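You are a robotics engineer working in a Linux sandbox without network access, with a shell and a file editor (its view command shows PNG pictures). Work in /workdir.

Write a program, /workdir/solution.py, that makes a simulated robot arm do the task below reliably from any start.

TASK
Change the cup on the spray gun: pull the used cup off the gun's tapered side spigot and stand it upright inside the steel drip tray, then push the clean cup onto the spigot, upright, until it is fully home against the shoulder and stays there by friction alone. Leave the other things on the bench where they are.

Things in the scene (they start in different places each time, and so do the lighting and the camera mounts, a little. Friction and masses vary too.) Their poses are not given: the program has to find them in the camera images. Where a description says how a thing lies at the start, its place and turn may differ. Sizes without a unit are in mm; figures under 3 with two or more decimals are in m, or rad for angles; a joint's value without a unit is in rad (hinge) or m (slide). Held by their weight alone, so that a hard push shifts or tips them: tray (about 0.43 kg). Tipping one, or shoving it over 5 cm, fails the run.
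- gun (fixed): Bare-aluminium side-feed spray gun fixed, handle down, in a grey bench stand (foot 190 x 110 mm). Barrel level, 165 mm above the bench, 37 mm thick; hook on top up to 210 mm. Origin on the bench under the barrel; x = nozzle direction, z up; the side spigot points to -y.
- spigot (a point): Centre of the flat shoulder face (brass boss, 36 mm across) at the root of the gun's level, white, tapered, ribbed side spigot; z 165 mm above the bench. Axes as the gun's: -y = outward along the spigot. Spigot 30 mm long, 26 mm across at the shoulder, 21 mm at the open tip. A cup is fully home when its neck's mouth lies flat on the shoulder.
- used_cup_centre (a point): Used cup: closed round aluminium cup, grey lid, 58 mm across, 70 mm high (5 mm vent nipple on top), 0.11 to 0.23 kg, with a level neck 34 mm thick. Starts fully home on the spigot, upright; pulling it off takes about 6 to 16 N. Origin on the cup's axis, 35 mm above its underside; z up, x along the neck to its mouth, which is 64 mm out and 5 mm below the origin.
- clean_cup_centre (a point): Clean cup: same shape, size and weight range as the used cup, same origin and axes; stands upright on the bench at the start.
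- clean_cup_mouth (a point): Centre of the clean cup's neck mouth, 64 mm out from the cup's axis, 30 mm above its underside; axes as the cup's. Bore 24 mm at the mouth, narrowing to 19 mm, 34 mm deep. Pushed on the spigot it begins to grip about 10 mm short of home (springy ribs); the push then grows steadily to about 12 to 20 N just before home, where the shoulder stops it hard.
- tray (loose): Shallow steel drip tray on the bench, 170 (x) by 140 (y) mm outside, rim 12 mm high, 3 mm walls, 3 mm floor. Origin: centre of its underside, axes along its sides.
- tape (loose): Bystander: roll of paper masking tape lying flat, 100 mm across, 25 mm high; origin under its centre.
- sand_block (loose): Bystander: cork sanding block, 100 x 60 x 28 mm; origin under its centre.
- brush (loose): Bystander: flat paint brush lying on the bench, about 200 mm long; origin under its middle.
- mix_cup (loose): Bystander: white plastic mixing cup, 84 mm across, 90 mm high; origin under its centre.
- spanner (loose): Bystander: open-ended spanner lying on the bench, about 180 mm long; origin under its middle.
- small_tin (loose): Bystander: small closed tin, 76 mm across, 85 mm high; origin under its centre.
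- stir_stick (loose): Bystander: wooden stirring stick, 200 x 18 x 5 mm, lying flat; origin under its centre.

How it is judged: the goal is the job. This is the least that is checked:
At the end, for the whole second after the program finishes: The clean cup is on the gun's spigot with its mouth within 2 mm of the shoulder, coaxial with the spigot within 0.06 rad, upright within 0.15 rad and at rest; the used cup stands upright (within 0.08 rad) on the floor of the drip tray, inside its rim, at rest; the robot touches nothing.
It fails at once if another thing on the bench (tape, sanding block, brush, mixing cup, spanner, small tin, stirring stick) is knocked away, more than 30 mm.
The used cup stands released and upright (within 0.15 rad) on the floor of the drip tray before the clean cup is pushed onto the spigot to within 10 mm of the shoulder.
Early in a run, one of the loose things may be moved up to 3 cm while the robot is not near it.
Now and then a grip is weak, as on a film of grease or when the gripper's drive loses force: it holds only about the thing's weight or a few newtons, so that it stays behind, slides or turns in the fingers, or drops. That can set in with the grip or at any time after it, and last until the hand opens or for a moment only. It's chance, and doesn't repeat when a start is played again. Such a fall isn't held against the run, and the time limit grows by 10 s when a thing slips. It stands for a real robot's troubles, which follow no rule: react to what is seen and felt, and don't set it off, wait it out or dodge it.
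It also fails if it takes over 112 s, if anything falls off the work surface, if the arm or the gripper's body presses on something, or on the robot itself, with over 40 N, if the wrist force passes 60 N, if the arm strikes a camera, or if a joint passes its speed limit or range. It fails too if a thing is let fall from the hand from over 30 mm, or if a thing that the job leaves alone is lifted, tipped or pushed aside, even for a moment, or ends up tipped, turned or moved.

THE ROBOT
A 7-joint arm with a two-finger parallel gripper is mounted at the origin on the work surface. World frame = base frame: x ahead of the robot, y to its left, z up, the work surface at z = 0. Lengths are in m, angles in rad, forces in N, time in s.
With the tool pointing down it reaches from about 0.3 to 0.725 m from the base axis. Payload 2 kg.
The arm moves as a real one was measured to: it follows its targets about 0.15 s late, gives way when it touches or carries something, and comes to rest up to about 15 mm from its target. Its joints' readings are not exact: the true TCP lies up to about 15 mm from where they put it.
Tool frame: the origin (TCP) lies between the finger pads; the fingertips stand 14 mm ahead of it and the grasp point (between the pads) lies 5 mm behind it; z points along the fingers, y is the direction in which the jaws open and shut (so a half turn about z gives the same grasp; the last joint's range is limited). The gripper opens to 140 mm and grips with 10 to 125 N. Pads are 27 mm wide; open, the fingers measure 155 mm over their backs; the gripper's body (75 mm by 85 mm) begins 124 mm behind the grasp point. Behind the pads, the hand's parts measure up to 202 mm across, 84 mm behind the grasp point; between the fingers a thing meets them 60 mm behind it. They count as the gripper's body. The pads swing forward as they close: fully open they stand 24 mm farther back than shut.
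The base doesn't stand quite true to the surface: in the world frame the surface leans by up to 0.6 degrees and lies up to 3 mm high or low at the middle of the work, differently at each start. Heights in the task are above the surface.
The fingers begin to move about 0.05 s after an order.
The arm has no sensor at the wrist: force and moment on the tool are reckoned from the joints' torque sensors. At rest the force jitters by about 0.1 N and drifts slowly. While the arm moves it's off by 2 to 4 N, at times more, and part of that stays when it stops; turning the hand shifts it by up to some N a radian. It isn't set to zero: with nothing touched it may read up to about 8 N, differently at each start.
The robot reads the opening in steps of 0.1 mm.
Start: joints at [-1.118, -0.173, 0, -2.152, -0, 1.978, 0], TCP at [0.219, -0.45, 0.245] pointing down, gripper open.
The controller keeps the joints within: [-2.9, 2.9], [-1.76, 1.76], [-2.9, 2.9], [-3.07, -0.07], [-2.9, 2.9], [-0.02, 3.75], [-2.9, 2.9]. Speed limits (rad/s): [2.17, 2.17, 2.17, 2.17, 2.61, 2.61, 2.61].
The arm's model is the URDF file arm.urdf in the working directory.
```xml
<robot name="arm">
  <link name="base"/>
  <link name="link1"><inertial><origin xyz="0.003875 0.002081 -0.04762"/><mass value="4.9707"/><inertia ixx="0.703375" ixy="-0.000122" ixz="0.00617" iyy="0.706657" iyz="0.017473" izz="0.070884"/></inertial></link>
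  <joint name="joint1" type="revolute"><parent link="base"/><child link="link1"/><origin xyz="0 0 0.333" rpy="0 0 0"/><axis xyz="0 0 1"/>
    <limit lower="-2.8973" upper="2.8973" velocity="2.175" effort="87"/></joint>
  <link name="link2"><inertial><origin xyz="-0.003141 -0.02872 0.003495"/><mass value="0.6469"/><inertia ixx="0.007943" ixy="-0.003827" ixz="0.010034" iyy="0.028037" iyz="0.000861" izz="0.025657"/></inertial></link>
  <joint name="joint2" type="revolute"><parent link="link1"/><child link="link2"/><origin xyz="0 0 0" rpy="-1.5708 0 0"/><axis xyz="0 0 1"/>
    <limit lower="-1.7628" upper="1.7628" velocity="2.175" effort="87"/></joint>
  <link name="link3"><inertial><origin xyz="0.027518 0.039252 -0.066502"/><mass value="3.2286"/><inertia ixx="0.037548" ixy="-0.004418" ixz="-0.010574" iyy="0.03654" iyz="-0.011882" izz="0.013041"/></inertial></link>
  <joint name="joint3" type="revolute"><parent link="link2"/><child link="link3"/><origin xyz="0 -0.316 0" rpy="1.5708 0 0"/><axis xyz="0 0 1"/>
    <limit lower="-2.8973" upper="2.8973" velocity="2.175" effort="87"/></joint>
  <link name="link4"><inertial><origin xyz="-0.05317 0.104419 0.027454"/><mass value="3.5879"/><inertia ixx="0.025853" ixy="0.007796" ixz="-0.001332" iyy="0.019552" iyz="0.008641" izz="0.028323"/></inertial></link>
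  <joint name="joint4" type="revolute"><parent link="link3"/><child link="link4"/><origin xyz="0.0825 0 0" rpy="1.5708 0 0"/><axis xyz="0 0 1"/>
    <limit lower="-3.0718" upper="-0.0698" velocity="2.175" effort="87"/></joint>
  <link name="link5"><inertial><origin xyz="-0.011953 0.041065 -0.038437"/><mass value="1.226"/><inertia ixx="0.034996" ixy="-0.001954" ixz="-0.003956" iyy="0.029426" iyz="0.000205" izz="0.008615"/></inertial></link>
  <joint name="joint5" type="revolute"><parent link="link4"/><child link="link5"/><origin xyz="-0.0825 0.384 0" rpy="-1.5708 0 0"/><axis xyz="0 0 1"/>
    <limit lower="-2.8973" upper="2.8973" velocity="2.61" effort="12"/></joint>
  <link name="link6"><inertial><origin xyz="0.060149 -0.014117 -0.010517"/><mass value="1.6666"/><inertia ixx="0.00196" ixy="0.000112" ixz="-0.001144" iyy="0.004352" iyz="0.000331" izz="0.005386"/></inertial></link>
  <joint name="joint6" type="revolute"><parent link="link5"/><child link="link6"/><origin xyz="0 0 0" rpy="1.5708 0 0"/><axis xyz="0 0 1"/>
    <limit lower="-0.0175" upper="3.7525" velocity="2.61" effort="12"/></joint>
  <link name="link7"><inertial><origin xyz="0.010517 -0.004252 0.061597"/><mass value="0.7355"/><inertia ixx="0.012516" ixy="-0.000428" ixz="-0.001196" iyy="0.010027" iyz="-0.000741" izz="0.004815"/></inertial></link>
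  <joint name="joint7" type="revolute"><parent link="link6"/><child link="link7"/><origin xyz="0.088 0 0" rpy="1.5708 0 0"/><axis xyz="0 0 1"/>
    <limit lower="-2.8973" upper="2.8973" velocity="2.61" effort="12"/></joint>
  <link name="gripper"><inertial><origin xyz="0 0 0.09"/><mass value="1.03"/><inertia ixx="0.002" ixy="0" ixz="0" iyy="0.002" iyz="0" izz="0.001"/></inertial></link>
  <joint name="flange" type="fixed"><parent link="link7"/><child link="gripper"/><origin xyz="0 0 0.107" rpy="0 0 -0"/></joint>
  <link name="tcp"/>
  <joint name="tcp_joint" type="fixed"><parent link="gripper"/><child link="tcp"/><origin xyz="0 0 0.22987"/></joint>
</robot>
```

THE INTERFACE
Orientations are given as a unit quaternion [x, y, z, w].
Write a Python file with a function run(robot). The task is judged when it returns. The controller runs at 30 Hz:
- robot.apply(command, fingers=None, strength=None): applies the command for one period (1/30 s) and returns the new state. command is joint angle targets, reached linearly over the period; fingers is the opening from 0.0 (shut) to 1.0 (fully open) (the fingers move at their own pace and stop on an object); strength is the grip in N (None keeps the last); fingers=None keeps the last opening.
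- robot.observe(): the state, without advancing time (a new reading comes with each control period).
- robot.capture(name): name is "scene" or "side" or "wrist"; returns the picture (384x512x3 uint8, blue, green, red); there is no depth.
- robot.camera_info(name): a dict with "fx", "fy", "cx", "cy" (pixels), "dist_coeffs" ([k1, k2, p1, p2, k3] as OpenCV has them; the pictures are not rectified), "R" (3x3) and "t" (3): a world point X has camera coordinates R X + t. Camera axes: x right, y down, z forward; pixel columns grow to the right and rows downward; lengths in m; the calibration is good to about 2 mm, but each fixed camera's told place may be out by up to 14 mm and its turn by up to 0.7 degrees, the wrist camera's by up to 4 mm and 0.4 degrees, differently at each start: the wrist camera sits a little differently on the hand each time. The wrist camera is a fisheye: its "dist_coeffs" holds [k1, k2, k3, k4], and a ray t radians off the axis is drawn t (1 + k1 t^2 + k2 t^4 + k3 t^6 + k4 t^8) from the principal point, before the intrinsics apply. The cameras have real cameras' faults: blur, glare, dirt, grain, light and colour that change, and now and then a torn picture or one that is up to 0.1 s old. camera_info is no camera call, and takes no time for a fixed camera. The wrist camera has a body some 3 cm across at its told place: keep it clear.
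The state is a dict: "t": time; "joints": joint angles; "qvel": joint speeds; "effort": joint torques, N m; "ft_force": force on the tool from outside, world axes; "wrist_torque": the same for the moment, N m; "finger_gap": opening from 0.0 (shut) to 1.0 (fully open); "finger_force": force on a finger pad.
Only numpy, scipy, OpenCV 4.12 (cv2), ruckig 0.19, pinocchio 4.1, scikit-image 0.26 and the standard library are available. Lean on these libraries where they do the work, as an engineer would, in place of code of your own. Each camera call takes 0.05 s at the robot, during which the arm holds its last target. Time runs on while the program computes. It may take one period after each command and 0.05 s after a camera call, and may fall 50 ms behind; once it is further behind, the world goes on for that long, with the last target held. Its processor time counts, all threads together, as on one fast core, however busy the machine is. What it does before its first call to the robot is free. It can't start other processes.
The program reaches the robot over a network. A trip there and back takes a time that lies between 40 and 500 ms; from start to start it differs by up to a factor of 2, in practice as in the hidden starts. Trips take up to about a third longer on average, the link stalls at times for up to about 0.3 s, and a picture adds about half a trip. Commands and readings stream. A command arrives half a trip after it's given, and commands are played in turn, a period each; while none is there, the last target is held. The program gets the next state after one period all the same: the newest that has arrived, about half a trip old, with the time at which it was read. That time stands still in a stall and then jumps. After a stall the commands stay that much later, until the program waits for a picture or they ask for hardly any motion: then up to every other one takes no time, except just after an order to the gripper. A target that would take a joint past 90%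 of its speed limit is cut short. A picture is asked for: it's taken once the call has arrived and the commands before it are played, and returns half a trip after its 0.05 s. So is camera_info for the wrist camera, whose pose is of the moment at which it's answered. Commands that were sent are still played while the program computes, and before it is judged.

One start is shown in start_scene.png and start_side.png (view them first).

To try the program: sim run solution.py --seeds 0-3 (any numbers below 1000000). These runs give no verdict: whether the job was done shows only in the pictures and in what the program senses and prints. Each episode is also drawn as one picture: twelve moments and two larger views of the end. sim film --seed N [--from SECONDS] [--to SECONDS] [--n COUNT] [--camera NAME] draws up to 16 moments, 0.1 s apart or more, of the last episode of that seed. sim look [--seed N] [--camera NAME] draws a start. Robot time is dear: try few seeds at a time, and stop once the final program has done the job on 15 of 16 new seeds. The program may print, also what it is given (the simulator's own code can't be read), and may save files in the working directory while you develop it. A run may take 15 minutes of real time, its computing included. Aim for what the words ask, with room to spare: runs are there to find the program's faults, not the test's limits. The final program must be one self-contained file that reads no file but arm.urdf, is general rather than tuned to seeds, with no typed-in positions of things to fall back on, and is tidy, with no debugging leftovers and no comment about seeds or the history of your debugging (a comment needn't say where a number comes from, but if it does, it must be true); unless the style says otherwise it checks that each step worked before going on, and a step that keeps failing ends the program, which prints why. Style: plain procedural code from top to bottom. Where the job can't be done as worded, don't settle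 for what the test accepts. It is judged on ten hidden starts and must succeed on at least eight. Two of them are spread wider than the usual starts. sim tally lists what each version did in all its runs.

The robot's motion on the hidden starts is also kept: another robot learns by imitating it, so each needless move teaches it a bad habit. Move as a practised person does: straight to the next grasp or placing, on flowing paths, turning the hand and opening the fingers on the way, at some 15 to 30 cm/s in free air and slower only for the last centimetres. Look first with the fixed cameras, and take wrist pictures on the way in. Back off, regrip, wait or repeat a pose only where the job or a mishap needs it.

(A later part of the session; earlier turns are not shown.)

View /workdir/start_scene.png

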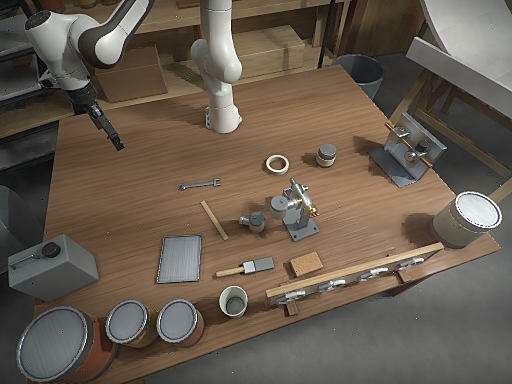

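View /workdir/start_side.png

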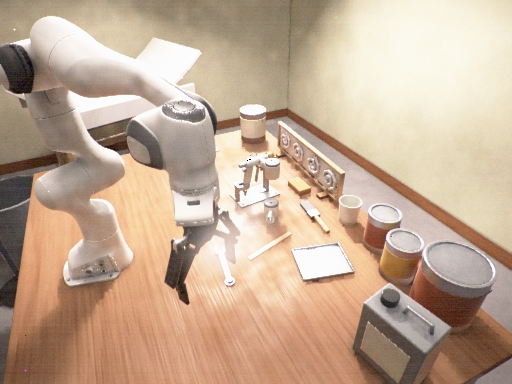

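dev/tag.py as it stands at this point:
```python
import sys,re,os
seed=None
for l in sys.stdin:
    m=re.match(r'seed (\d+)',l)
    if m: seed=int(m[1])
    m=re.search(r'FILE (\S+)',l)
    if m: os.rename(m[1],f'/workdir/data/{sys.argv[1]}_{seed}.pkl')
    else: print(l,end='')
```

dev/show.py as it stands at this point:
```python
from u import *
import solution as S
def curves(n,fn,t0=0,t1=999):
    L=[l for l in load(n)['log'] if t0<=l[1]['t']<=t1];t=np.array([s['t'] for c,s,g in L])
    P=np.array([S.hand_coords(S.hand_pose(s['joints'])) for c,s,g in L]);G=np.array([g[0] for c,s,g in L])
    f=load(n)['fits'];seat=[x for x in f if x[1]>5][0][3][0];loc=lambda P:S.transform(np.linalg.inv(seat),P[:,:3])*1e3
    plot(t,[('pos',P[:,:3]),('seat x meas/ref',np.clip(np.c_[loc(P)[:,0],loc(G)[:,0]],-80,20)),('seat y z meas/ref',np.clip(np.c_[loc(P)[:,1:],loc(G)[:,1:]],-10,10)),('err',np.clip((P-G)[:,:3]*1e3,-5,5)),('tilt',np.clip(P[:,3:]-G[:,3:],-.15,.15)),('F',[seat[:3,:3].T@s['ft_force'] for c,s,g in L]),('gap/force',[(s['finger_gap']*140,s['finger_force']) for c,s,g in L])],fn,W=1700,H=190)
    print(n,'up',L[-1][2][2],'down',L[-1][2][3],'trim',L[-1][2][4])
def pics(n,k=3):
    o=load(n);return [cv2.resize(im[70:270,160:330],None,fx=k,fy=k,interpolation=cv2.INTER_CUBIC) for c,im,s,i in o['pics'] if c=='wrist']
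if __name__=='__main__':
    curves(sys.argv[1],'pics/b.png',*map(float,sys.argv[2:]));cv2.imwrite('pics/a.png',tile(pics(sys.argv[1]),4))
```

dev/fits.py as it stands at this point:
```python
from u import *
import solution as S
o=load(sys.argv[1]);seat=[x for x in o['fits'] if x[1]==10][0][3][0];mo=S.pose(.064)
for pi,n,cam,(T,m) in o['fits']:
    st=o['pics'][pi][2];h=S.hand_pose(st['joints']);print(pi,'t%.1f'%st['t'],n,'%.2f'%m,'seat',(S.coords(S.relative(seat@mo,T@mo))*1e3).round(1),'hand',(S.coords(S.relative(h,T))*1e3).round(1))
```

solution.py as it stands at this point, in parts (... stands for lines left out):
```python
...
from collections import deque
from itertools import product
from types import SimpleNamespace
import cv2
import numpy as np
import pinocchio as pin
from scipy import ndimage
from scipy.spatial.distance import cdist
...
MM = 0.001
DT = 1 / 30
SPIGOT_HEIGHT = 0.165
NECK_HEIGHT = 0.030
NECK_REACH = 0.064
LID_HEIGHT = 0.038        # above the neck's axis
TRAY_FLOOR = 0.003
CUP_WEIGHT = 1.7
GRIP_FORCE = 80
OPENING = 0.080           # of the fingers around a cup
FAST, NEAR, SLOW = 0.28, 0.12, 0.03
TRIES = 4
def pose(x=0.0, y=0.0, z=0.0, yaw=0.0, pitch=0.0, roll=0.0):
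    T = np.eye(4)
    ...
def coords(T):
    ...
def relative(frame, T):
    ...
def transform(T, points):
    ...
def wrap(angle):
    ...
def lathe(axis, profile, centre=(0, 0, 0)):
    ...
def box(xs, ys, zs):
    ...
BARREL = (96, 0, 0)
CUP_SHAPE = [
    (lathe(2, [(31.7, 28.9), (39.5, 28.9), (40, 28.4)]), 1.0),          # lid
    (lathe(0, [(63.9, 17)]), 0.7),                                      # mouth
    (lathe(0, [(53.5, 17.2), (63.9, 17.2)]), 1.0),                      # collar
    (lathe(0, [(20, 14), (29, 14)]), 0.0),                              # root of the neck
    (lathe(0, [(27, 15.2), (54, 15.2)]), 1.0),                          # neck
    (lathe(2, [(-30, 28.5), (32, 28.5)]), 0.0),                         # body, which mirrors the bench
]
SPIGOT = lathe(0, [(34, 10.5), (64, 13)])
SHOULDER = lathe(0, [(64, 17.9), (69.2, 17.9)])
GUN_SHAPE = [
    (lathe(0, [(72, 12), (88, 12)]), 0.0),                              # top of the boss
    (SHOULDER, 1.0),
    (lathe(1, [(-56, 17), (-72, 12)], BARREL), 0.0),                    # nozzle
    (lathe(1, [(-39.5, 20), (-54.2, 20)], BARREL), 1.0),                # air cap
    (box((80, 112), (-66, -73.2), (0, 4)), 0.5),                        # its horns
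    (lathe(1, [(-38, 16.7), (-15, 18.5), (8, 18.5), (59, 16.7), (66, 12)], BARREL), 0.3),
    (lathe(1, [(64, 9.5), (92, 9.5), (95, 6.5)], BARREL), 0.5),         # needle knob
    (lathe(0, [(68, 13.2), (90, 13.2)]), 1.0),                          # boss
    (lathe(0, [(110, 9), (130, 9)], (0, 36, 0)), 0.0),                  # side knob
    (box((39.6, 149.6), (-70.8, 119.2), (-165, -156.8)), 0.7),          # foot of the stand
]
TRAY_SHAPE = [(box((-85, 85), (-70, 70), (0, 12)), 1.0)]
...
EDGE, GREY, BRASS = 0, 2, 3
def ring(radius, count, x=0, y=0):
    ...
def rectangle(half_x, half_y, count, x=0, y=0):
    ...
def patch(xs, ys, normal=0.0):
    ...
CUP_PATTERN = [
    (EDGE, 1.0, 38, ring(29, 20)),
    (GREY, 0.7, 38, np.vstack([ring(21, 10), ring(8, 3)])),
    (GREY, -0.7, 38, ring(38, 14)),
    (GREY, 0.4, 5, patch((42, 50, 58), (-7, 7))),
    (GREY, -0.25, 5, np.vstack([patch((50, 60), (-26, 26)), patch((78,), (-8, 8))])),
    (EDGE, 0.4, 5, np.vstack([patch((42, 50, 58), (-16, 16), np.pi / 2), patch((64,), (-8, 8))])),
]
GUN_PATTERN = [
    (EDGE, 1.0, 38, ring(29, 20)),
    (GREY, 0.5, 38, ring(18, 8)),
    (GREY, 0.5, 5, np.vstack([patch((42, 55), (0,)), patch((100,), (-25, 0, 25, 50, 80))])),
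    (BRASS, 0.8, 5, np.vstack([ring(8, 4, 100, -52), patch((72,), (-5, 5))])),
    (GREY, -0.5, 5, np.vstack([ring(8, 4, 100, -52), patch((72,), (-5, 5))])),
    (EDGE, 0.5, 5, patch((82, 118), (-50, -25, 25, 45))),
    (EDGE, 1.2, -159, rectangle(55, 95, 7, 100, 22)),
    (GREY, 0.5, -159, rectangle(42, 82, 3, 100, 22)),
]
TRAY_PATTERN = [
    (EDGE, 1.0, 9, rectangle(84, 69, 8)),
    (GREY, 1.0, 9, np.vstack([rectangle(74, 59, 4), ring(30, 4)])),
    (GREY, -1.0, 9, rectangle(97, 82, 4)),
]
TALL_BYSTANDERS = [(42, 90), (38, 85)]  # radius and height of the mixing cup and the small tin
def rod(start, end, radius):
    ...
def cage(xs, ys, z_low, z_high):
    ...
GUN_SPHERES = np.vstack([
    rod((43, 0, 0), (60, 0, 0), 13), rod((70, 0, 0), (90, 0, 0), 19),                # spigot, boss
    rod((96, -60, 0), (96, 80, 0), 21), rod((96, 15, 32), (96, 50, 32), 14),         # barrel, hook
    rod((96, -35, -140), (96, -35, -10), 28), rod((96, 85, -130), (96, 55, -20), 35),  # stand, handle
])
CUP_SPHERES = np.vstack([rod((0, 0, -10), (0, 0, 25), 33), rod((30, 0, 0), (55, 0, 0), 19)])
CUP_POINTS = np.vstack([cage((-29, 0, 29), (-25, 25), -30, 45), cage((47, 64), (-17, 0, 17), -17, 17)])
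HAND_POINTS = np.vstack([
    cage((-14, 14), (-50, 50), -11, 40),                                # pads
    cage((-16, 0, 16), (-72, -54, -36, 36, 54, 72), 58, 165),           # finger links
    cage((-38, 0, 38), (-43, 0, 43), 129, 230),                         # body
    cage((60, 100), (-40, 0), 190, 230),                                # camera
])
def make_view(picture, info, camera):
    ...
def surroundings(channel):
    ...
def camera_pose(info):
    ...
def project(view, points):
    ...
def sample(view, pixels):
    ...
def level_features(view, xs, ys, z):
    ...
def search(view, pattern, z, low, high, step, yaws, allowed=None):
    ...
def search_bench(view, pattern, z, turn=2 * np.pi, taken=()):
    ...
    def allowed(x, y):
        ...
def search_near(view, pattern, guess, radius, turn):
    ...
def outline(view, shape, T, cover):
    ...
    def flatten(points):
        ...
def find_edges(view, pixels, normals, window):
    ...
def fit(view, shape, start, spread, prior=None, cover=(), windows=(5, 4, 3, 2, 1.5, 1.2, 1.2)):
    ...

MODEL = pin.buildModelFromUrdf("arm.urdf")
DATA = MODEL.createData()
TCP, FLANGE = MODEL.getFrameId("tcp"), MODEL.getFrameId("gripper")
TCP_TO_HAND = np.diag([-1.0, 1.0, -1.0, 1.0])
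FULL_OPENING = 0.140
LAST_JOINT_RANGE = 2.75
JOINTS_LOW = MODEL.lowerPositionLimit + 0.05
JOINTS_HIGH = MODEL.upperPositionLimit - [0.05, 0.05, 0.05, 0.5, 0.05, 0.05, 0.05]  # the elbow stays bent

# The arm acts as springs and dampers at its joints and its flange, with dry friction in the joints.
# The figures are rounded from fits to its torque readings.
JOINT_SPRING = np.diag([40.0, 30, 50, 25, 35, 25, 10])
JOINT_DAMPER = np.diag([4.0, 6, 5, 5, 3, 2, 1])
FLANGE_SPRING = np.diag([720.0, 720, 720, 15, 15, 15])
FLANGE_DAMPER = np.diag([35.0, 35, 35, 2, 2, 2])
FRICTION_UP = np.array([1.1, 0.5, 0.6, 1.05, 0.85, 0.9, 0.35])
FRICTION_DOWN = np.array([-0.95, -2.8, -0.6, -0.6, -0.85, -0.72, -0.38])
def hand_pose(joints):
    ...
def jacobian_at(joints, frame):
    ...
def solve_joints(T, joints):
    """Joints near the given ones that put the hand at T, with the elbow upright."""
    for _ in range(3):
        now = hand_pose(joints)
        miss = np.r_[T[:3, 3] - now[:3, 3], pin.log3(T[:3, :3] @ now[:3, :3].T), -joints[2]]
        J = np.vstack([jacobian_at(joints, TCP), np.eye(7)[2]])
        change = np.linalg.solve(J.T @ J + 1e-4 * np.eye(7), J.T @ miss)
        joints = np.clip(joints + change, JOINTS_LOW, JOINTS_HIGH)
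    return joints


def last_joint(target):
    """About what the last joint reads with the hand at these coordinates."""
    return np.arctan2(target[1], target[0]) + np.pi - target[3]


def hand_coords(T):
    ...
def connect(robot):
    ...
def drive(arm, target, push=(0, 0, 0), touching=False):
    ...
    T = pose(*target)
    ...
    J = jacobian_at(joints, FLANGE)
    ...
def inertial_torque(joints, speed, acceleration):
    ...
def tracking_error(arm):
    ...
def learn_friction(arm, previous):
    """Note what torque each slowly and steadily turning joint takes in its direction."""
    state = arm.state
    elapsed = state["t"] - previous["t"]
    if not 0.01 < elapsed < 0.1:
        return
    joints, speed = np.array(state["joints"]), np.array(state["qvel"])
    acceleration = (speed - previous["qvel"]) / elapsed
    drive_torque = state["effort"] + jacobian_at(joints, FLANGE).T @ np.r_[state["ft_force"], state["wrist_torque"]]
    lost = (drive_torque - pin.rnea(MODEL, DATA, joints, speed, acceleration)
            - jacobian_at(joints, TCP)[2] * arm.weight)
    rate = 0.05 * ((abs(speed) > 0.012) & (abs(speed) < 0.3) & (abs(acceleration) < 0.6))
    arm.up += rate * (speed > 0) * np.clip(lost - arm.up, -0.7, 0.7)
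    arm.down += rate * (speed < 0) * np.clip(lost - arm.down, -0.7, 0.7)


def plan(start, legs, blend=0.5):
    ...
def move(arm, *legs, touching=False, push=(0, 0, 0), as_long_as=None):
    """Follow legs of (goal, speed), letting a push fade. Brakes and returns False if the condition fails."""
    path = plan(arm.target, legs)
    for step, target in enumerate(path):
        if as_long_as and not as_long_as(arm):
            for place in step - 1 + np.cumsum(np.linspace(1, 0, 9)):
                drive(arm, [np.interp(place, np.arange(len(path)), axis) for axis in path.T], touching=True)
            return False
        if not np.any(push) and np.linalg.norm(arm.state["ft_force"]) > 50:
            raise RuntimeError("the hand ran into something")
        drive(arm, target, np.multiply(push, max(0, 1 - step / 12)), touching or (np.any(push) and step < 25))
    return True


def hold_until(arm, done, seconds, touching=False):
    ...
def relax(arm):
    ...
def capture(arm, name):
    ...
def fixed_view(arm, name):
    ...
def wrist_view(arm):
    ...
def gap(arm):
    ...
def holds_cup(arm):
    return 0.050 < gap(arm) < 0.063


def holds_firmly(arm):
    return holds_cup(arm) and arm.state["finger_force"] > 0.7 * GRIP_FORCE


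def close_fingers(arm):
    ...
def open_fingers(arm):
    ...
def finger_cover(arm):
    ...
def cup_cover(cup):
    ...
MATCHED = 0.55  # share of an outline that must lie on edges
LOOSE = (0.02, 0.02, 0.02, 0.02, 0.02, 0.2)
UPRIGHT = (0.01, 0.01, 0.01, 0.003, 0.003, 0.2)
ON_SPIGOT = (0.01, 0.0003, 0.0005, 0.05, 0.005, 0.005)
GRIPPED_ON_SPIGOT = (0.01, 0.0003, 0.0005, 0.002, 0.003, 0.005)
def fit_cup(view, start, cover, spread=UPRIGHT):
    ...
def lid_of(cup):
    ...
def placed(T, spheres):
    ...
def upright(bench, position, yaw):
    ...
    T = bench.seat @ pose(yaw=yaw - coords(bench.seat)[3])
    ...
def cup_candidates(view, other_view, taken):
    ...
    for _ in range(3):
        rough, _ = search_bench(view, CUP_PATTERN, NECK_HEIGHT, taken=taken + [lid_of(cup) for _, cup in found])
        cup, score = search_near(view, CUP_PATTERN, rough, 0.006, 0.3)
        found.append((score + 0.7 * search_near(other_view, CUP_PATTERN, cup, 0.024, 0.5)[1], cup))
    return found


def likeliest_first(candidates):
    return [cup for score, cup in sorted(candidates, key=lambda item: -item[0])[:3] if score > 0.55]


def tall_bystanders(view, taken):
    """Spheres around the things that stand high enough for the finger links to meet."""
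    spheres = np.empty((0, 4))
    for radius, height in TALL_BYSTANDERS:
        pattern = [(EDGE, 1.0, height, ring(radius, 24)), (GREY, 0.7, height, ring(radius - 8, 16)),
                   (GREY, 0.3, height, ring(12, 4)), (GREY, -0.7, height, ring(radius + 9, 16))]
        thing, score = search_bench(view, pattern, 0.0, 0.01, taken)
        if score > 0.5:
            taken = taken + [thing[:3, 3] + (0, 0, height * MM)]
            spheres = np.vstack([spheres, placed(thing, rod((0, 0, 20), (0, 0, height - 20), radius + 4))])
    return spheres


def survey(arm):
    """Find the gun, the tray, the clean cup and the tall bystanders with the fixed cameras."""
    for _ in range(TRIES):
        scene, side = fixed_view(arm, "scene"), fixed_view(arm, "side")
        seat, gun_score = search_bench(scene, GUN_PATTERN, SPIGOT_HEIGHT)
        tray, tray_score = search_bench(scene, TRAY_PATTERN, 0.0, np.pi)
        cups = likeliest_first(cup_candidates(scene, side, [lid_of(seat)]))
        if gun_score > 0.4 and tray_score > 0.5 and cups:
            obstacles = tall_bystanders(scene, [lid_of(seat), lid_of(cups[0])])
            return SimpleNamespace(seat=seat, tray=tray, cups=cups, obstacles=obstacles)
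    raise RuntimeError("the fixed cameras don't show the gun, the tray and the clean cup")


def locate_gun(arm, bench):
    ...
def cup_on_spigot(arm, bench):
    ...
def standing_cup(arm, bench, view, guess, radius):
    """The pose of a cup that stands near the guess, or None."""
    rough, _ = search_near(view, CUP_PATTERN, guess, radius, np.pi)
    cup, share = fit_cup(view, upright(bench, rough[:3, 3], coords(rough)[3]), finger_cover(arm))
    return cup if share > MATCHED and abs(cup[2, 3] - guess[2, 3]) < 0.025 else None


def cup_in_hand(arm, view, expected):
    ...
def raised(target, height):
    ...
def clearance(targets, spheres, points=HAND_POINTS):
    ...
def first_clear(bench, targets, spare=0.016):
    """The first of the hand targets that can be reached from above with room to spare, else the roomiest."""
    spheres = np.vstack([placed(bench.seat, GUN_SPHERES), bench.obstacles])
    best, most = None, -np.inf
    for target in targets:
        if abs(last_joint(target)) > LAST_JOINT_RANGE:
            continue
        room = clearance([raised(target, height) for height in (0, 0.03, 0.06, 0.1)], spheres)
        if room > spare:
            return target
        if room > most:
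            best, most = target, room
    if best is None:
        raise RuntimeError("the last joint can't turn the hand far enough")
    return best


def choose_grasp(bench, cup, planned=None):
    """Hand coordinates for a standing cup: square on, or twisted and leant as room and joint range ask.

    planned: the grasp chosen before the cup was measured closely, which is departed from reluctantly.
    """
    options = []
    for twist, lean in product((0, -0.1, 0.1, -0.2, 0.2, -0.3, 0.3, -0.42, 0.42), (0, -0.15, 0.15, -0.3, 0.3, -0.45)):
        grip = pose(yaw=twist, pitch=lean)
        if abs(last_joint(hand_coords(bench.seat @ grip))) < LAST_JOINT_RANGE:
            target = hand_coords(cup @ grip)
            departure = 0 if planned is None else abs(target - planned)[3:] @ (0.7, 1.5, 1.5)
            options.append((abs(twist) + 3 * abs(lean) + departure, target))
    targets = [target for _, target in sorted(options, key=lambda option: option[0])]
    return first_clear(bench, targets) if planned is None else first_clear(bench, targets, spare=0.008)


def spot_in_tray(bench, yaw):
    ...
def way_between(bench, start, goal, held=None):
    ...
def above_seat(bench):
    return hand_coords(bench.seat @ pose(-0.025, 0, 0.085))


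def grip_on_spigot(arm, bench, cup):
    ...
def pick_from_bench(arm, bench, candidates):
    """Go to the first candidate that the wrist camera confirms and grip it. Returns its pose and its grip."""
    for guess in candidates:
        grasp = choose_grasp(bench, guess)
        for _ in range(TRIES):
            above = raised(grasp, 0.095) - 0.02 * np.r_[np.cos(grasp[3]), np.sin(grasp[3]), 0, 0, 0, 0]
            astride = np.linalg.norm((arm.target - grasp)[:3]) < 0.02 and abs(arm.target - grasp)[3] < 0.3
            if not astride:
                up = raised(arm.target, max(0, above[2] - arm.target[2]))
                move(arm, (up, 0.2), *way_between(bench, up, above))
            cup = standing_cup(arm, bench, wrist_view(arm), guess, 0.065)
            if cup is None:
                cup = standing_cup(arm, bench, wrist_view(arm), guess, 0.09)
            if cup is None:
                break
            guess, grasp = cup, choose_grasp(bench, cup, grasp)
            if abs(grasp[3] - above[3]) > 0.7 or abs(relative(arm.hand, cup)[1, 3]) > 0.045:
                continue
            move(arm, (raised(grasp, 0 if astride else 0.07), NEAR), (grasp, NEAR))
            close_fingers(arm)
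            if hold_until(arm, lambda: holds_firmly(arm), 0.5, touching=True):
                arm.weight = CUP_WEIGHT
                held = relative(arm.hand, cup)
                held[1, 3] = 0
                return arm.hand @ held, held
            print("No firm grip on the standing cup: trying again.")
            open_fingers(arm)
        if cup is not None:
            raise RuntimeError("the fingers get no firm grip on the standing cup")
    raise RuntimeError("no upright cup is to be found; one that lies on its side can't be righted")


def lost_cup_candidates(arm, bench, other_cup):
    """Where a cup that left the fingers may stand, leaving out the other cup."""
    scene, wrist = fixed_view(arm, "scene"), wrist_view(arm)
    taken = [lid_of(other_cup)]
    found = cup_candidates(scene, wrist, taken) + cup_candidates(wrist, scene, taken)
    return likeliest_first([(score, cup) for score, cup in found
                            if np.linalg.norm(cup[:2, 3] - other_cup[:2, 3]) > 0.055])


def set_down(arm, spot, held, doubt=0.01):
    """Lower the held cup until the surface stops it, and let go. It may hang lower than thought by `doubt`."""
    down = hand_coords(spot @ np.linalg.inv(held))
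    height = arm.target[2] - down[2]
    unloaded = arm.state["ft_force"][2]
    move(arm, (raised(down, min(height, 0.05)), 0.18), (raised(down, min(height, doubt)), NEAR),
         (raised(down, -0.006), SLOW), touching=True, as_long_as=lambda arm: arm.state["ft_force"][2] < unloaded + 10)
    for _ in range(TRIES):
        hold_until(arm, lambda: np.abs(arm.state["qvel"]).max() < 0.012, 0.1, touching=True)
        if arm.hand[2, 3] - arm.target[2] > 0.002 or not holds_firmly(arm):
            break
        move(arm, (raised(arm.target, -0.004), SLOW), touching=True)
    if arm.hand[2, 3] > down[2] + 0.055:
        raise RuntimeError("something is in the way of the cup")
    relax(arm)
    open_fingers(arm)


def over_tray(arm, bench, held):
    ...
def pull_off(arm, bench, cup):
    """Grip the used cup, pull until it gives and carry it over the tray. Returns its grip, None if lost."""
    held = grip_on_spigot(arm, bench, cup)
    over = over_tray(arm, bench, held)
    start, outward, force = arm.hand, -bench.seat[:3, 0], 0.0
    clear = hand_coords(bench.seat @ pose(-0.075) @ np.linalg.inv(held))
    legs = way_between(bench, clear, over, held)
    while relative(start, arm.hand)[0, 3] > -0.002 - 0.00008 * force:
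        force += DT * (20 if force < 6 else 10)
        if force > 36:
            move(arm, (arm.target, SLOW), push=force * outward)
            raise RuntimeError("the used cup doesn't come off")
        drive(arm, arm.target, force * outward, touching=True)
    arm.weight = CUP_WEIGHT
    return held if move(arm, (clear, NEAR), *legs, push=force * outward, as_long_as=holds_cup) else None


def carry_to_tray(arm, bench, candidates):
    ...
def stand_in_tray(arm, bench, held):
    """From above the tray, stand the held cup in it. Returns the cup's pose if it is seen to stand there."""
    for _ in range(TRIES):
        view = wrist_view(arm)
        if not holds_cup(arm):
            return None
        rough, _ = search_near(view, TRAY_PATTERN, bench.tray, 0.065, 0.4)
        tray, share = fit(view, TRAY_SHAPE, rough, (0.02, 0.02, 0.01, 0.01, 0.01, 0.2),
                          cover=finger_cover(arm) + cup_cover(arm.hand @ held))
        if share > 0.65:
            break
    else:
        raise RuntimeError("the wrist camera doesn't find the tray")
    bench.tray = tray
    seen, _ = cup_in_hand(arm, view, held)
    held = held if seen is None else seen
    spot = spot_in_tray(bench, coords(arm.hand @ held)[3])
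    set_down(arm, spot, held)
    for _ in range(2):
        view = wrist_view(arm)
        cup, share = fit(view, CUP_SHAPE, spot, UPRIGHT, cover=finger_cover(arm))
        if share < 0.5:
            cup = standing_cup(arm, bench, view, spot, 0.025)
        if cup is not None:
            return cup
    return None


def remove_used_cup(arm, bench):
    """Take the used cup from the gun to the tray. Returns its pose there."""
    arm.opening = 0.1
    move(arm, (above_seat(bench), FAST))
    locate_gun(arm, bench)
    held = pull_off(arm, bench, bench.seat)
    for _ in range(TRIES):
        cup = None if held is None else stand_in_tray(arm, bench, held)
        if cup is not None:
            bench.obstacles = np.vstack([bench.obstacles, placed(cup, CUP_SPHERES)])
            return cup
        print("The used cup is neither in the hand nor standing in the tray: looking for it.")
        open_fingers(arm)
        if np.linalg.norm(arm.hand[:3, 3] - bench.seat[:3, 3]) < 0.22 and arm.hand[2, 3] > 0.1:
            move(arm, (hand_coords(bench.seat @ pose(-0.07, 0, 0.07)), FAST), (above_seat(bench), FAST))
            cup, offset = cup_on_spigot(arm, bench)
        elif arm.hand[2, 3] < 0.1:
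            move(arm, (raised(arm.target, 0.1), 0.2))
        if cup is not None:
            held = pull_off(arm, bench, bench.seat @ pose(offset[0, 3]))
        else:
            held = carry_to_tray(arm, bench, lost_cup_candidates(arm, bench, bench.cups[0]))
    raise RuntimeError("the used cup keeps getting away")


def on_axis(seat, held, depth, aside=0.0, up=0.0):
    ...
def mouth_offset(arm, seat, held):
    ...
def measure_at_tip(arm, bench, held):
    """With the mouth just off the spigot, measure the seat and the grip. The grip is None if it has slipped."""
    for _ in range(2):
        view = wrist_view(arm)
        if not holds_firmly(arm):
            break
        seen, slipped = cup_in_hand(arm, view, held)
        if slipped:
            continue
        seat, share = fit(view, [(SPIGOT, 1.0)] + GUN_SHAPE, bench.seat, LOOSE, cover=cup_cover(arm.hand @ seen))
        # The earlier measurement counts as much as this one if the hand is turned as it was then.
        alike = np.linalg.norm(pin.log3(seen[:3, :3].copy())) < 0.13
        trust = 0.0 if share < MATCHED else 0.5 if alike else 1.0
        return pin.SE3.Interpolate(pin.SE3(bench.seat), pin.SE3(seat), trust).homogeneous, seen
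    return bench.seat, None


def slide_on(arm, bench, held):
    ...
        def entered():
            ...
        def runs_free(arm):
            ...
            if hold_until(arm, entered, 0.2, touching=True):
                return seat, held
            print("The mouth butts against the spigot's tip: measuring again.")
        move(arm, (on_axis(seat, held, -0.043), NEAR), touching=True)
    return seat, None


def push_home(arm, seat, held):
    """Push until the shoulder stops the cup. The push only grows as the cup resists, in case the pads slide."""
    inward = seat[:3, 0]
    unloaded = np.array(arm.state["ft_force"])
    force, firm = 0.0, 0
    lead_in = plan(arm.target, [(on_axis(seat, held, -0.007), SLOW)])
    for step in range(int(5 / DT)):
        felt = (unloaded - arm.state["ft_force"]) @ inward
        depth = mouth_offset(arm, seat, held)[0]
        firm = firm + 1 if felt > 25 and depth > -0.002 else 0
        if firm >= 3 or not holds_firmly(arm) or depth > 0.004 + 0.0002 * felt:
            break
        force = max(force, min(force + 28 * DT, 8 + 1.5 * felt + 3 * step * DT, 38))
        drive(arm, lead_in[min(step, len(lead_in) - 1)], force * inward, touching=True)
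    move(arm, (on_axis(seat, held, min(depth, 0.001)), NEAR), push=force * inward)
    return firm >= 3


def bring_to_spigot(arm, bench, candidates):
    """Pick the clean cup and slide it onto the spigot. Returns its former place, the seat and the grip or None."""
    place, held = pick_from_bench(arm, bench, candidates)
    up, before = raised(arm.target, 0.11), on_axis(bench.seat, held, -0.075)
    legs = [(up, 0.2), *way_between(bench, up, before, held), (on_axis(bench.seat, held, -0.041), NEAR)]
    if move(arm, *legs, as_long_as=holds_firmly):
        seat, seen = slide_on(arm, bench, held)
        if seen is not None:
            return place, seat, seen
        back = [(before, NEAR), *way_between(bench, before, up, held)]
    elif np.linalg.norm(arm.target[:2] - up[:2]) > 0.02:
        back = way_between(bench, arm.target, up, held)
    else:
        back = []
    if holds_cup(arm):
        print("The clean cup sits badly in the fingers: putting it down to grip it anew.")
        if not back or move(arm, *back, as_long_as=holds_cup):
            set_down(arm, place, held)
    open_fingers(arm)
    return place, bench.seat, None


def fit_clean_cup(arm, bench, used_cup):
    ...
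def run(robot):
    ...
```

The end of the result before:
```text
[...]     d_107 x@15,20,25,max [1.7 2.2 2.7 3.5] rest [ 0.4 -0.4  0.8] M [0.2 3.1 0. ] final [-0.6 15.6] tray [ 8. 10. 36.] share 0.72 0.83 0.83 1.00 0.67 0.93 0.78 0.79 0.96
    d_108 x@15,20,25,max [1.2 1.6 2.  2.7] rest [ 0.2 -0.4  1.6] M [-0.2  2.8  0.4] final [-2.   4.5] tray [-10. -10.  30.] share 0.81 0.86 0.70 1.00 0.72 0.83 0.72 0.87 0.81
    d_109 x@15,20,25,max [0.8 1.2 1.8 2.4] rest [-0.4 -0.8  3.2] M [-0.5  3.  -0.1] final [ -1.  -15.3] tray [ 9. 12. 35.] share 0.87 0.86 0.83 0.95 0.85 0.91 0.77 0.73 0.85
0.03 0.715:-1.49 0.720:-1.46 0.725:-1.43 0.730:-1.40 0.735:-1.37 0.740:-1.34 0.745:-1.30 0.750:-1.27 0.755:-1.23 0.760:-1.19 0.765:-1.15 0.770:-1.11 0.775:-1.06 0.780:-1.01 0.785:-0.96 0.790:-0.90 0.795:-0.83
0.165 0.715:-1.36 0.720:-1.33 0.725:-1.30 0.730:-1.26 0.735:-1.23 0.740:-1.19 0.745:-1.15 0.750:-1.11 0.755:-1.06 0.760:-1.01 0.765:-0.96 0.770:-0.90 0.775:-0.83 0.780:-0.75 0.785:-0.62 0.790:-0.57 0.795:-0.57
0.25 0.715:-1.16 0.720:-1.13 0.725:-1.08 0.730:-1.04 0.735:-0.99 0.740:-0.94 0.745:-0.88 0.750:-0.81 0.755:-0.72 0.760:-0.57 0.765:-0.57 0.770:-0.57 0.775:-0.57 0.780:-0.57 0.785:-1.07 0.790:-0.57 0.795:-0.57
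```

```bash
cd /workdir; python3 - <<'E'
exec(open('dev/ed.py').read())
rep("TRIES = 4","TRIES = 7")
between("    drive_torque =","    rate = 0.05",'''    outside = jacobian_at(joints, FLANGE).T @ np.r_[state["ft_force"], state["wrist_torque"]]
    lost = state["effort"] + outside - pin.rnea(MODEL, DATA, joints, speed, acceleration)
''')
rep("""JOINTS_LOW = MODEL.lowerPositionLimit + 0.05
JOINTS_HIGH = MODEL.upperPositionLimit - [0.05, 0.05, 0.05, 0.5, 0.05, 0.05, 0.05]  # the elbow stays bent
""","FLEX = 0.085 * MM  # per N: how far the joint readings run ahead of a hand that pushes\n")
rep("np.clip(joints + change, JOINTS_LOW, JOINTS_HIGH)","np.clip(joints + change, MODEL.lowerPositionLimit + 0.05, MODEL.upperPositionLimit - 0.05)")
rep("def last_joint(target):",'''def spare_reach(target):
    """How much farther from the shoulder the wrist could be before the elbow is all but straight."""
    x, y, z = (pose(*target) @ pose(z=0.337))[:3, 3]
    return 0.714 - np.hypot(np.hypot(x, y) - 0.088, z - 0.333)


def last_joint(target):''')
rep("    path = plan(arm.target, legs)\n",'''    if min(spare_reach(goal) for goal, _ in legs) < 0:
        raise RuntimeError("the place to go to is out of reach")
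    path = plan(arm.target, legs)
''')
rep("        if abs(last_joint(target)) > LAST_JOINT_RANGE:","        if abs(last_joint(target)) > LAST_JOINT_RANGE or spare_reach(raised(target, 0.11)) < 0.015:")
rep("the last joint can't turn the hand far enough","the arm can't bring the hand into a fitting pose")
rep("        if abs(last_joint(hand_coords(bench.seat @ grip))) < LAST_JOINT_RANGE:","        at_gun = hand_coords(bench.seat @ grip)\n        if abs(last_joint(at_gun)) < LAST_JOINT_RANGE and spare_reach(at_gun) > 0.003:")
rep("    return hand_coords(bench.seat @ pose(-0.025, 0, 0.085))",'''    """Where the hand looks down on gun and cup from, drawn in if the arm would be stretched."""
    target = hand_coords(bench.seat @ pose(-0.025, 0, 0.085))
    target[:2] *= 1 + min(0, spare_reach(target) - 0.01) / np.linalg.norm(target[:2])
    return target''')
between("def likeliest_first","def tall_by",'''def likeliest_first(candidates):
    """The poses of those candidates within reach that score well and nearly as well as the best."""
    ranked = sorted((item for item in candidates if np.linalg.norm(item[1][:2, 3]) < 0.76), key=lambda item: -item[0])
    return [cup for score, cup in ranked if score > max(0.55, ranked[0][0] - 0.15)]


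''')
rep("cups=cups, obstacles=obstacles)","cups=cups, obstacles=obstacles, cup_fell=False)")
rep("    return cup if share > MATCHED and abs(","    least = 0.73 if bench.cup_fell else MATCHED  # a cup on its side matches much of the outline too\n    return cup if share > least and abs(")
rep("    scene, wrist = fixed_view","    bench.cup_fell = True\n    scene, wrist = fixed_view")
rep("                arm.weight = CUP_WEIGHT\n                held","                arm.weight, bench.cup_fell = CUP_WEIGHT, False\n                held")
rep("0.050 < gap(arm) < 0.063","0.045 < gap(arm) < 0.063");rep('return holds_cup(arm) and arm.state["finger_force"]','return 0.052 < gap(arm) < 0.063 and arm.state["finger_force"]')
rep("            set_down(arm, place, held)","            set_down(arm, place, held, doubt=0.04)")
rep('''    seen, _ = cup_in_hand(arm, view, held)
    held = held if seen is None else seen
''','''    seen, slipped = cup_in_hand(arm, view, held)
    held = held if seen is None else seen
''');rep("    set_down(arm, spot, held)\n","    set_down(arm, spot, held, doubt=0.04 if slipped else 0.01)\n");rep("held, doubt=0.01):","held, doubt):")
between("    while relative(start, arm.hand)","    arm.weight = CUP_WEIGHT\n    return held if",'''    while relative(start, arm.hand)[0, 3] > -0.002 - FLEX * force and force < 36 and holds_firmly(arm):
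        force += DT * (20 if force < 6 else 10)
        drive(arm, arm.target, force * outward, touching=True)
    if force >= 36 or not holds_firmly(arm):
        move(arm, (arm.target, SLOW), push=force * outward)
        if force >= 36:
            raise RuntimeError("the used cup doesn't come off")
        return None
''')
rep("(hand_coords(bench.seat @ pose(-0.07, 0, 0.07)), FAST), (above","(raised(arm.target, bench.seat[2, 3] + 0.07 - arm.target[2]), 0.2), (above")
rep("The used cup is neither in the hand nor standing in the tray: looking for it.","The used cup is neither firmly held nor standing in the tray: looking for it.")
between("def push_home","def bring_to_spigot",'''def push_home(arm, seat, held):
    """Push the cup on, rocking it if it binds. Returns whether the shoulder was felt to stop it.

    The push only grows as the cup resists, so that sliding pads don't shoot off it.
    """
    inward = seat[:3, 0]
    unloaded = np.array(arm.state["ft_force"])
    lead_in = plan(arm.target, [(on_axis(seat, held, -0.007), SLOW)])
    mouth = held @ pose(NECK_REACH)
    force, rocking, stopped = 0.0, 0.0, 0
    for step in range(int(6 / DT)):
        felt = (unloaded - arm.state["ft_force"]) @ inward
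        depth = mouth_offset(arm, seat, held)[0] - FLEX * felt
        stopped = stopped + 1 if felt > 25 and depth > -0.0013 else 0
        if stopped >= 3 or not holds_firmly(arm) or depth > 0.003 + 0.0001 * felt:
            break
        force = max(force, min(force + 28 * DT, 5.5 + 1.5 * felt + 4 * step * DT, 38))
        if felt > 25 and not stopped:
            rocking = min(rocking + 0.003, 0.05)
        rock = pose(yaw=rocking * np.cos(8 * step * DT), pitch=rocking * np.sin(8 * step * DT))
        hand = pose(*lead_in[min(step, len(lead_in) - 1)]) @ mouth @ rock @ np.linalg.inv(mouth)
        drive(arm, hand_coords(hand), force * inward, touching=True)
    move(arm, (on_axis(seat, held, np.clip(depth, -0.007, 0.001)), NEAR), touching=True, push=force * inward)
    return stopped >= 3


''')
save()
E
sim run dev/f_push.py --seeds 103,105 | python3 dev/tag.py push; sim run dev/f_dropu.py --seeds 104,107 | python3 dev/tag.py du; python3 dev/show.py push_103 19 41; for n in 103 105; do python3 dev/fits.py push_$n | awk '$1>=8' | cut -c1-140|tail -8; done
```

View /workdir/pics/b.png

```text
seed 103: ran (44.68 s, 1.77 s of it while the program computed)
  peaks (forces smoothed over 0.04 s; joint_speed as a share of its limit): {'wrist_N': 35.46, 'joint_speed': 0.36}
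  printed:
    The clean cup sits badly in the fingers: putting it down to grip it anew.
    The clean cup isn't surely home: gripping it to push again.
    Done: the used cup stands in the tray and the clean cup is home.
seed 105: ran (39.13 s, 1.79 s of it while the program computed)
  peaks (forces smoothed over 0.04 s; joint_speed as a share of its limit): {'wrist_N': 35.81, 'joint_speed': 0.62}
  printed:
    The clean cup isn't surely home: gripping it to push again.
    Done: the used cup stands in the tray and the clean cup is home.
seed 103 drawn, picture: /workdir/pics/film_71_103.png
seed 105 drawn, picture: /workdir/pics/film_71_105.png
2 run
seed 104: ran (32.79 s, 1.93 s of it while the program computed)
  peaks (forces smoothed over 0.04 s; joint_speed as a share of its limit): {'wrist_N': 5.41, 'joint_speed': 0.8}
  printed:
    The grip on the spigot's cup is weak: gripping again.
    The used cup is neither firmly held nor standing in the tray: looking for it.
    Stopped: no upright cup is to be found; one that lies on its side can't be righted.
seed 107: ran (17.99 s, 1.68 s of it while the program computed)
  peaks (forces smoothed over 0.04 s; joint_speed as a share of its limit): {'wrist_N': 4.51, 'joint_speed': 0.46}
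  printed:
    The used cup is neither firmly held nor standing in the tray: looking for it.
    Stopped: no upright cup is to be found; one that lies on its side can't be righted.
seed 104 drawn, picture: /workdir/pics/film_73_104.png
seed 107 drawn, picture: /workdir/pics/film_73_107.png
2 run
push_103 up [ 1.1494 -0.1703  0.517   1.3909  0.9299  1.0359  0.3666] down [-0.8592 -3.5633 -0.4072 -0.1473 -0.7903 -0.6902 -0.3783] trim [-0.1634  0.4701 -0.0752 -0.0416 -0.1223  0.0565 -0.0288]
8 t30.5 11 0.84 seat [ 0.2  0.9  0.1 -0.6  5.6  1.3] hand [41.3 -0.2 -0.9  0.7  7.1 -2.1]
9 t35.9 10 0.81 seat [-1.8  1.1 -2.3 -3.  10.1  1.3] hand [ 27.   -0.6 -86.1  -2.7   2.5  -0. ]
9 t35.9 6 0.41 seat [-6.6  0.9 -2.2 -3.9  9.2 12.8] hand [ 22.3  -0.7 -86.1  -3.6   1.6  11.5]
9 t35.9 6 0.81 seat [-14.1   0.9  -2.4  -4.1   9.2  16. ] hand [ 14.7  -0.7 -86.3  -3.8   1.6  14.7]
10 t38.0 10 0.85 seat [-0.1  0.5  0.3 -0.5  1.3 -0.6] hand [13.3  0.8  0.5 -2.2 -2.3 -0.3]
10 t38.0 6 0.56 seat [-11.6   0.2  -0.   -3.2   1.9  -0.7] hand [ 1.8  0.7  0.2 -4.9 -1.7 -0.3]
11 t43.1 10 0.82 seat [-2.2  0.6 -2.4 -2.5 -0.   0. ] hand [ 24.7   0.8 -87.2  -1.7  -4.9   0.7]
11 t43.1 6 0.78 seat [-3.9  0.5 -2.  -3.8 -0.9 10.6] hand [ 22.9   0.7 -86.9  -3.   -5.7  11.4]
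8 t29.9 6 0.56 seat [-13.3   1.1  -2.6  -3.2   8.1  53.9] hand [ 14.9   1.  -85.7  -3.    1.3  54.3]
8 t29.9 6 0.29 seat [  -6.3    0.9   -2.5   -2.3    7.  -276.2] hand [  21.9    0.7  -85.7   -2.1    0.1 -275.8]
8 t29.9 6 0.58 seat [-14.9   0.9  -2.6  -0.7   7.1 -36.2] hand [ 13.4   0.6 -85.8  -0.5   0.2 -35.8]
8 t29.9 6 0.58 seat [-15.2   0.9  -2.5  -0.8   7.  -59.1] hand [ 13.    0.6 -85.7  -0.6   0.2 -58.7]
9 t32.2 10 0.75 seat [ 0.2  0.7 -0.6 -1.7  3.2  2.8] hand [13.3  0.8  0.  -3.6 -0.7  4.9]
9 t32.2 6 0.48 seat [-12.6   0.5  -0.8  -1.6   3.3   3. ] hand [ 0.5  0.6 -0.1 -3.5 -0.5  5. ]
10 t37.6 10 0.79 seat [-1.7  0.8 -2.1  0.1  3.5  1.4] hand [ 25.4   0.3 -86.6   0.5   0.7   2.1]
10 t37.6 6 0.83 seat [-3.3  0.7 -1.9 -0.7  3.8 13.8] hand [ 23.8   0.2 -86.5  -0.4   1.   14.5]
```

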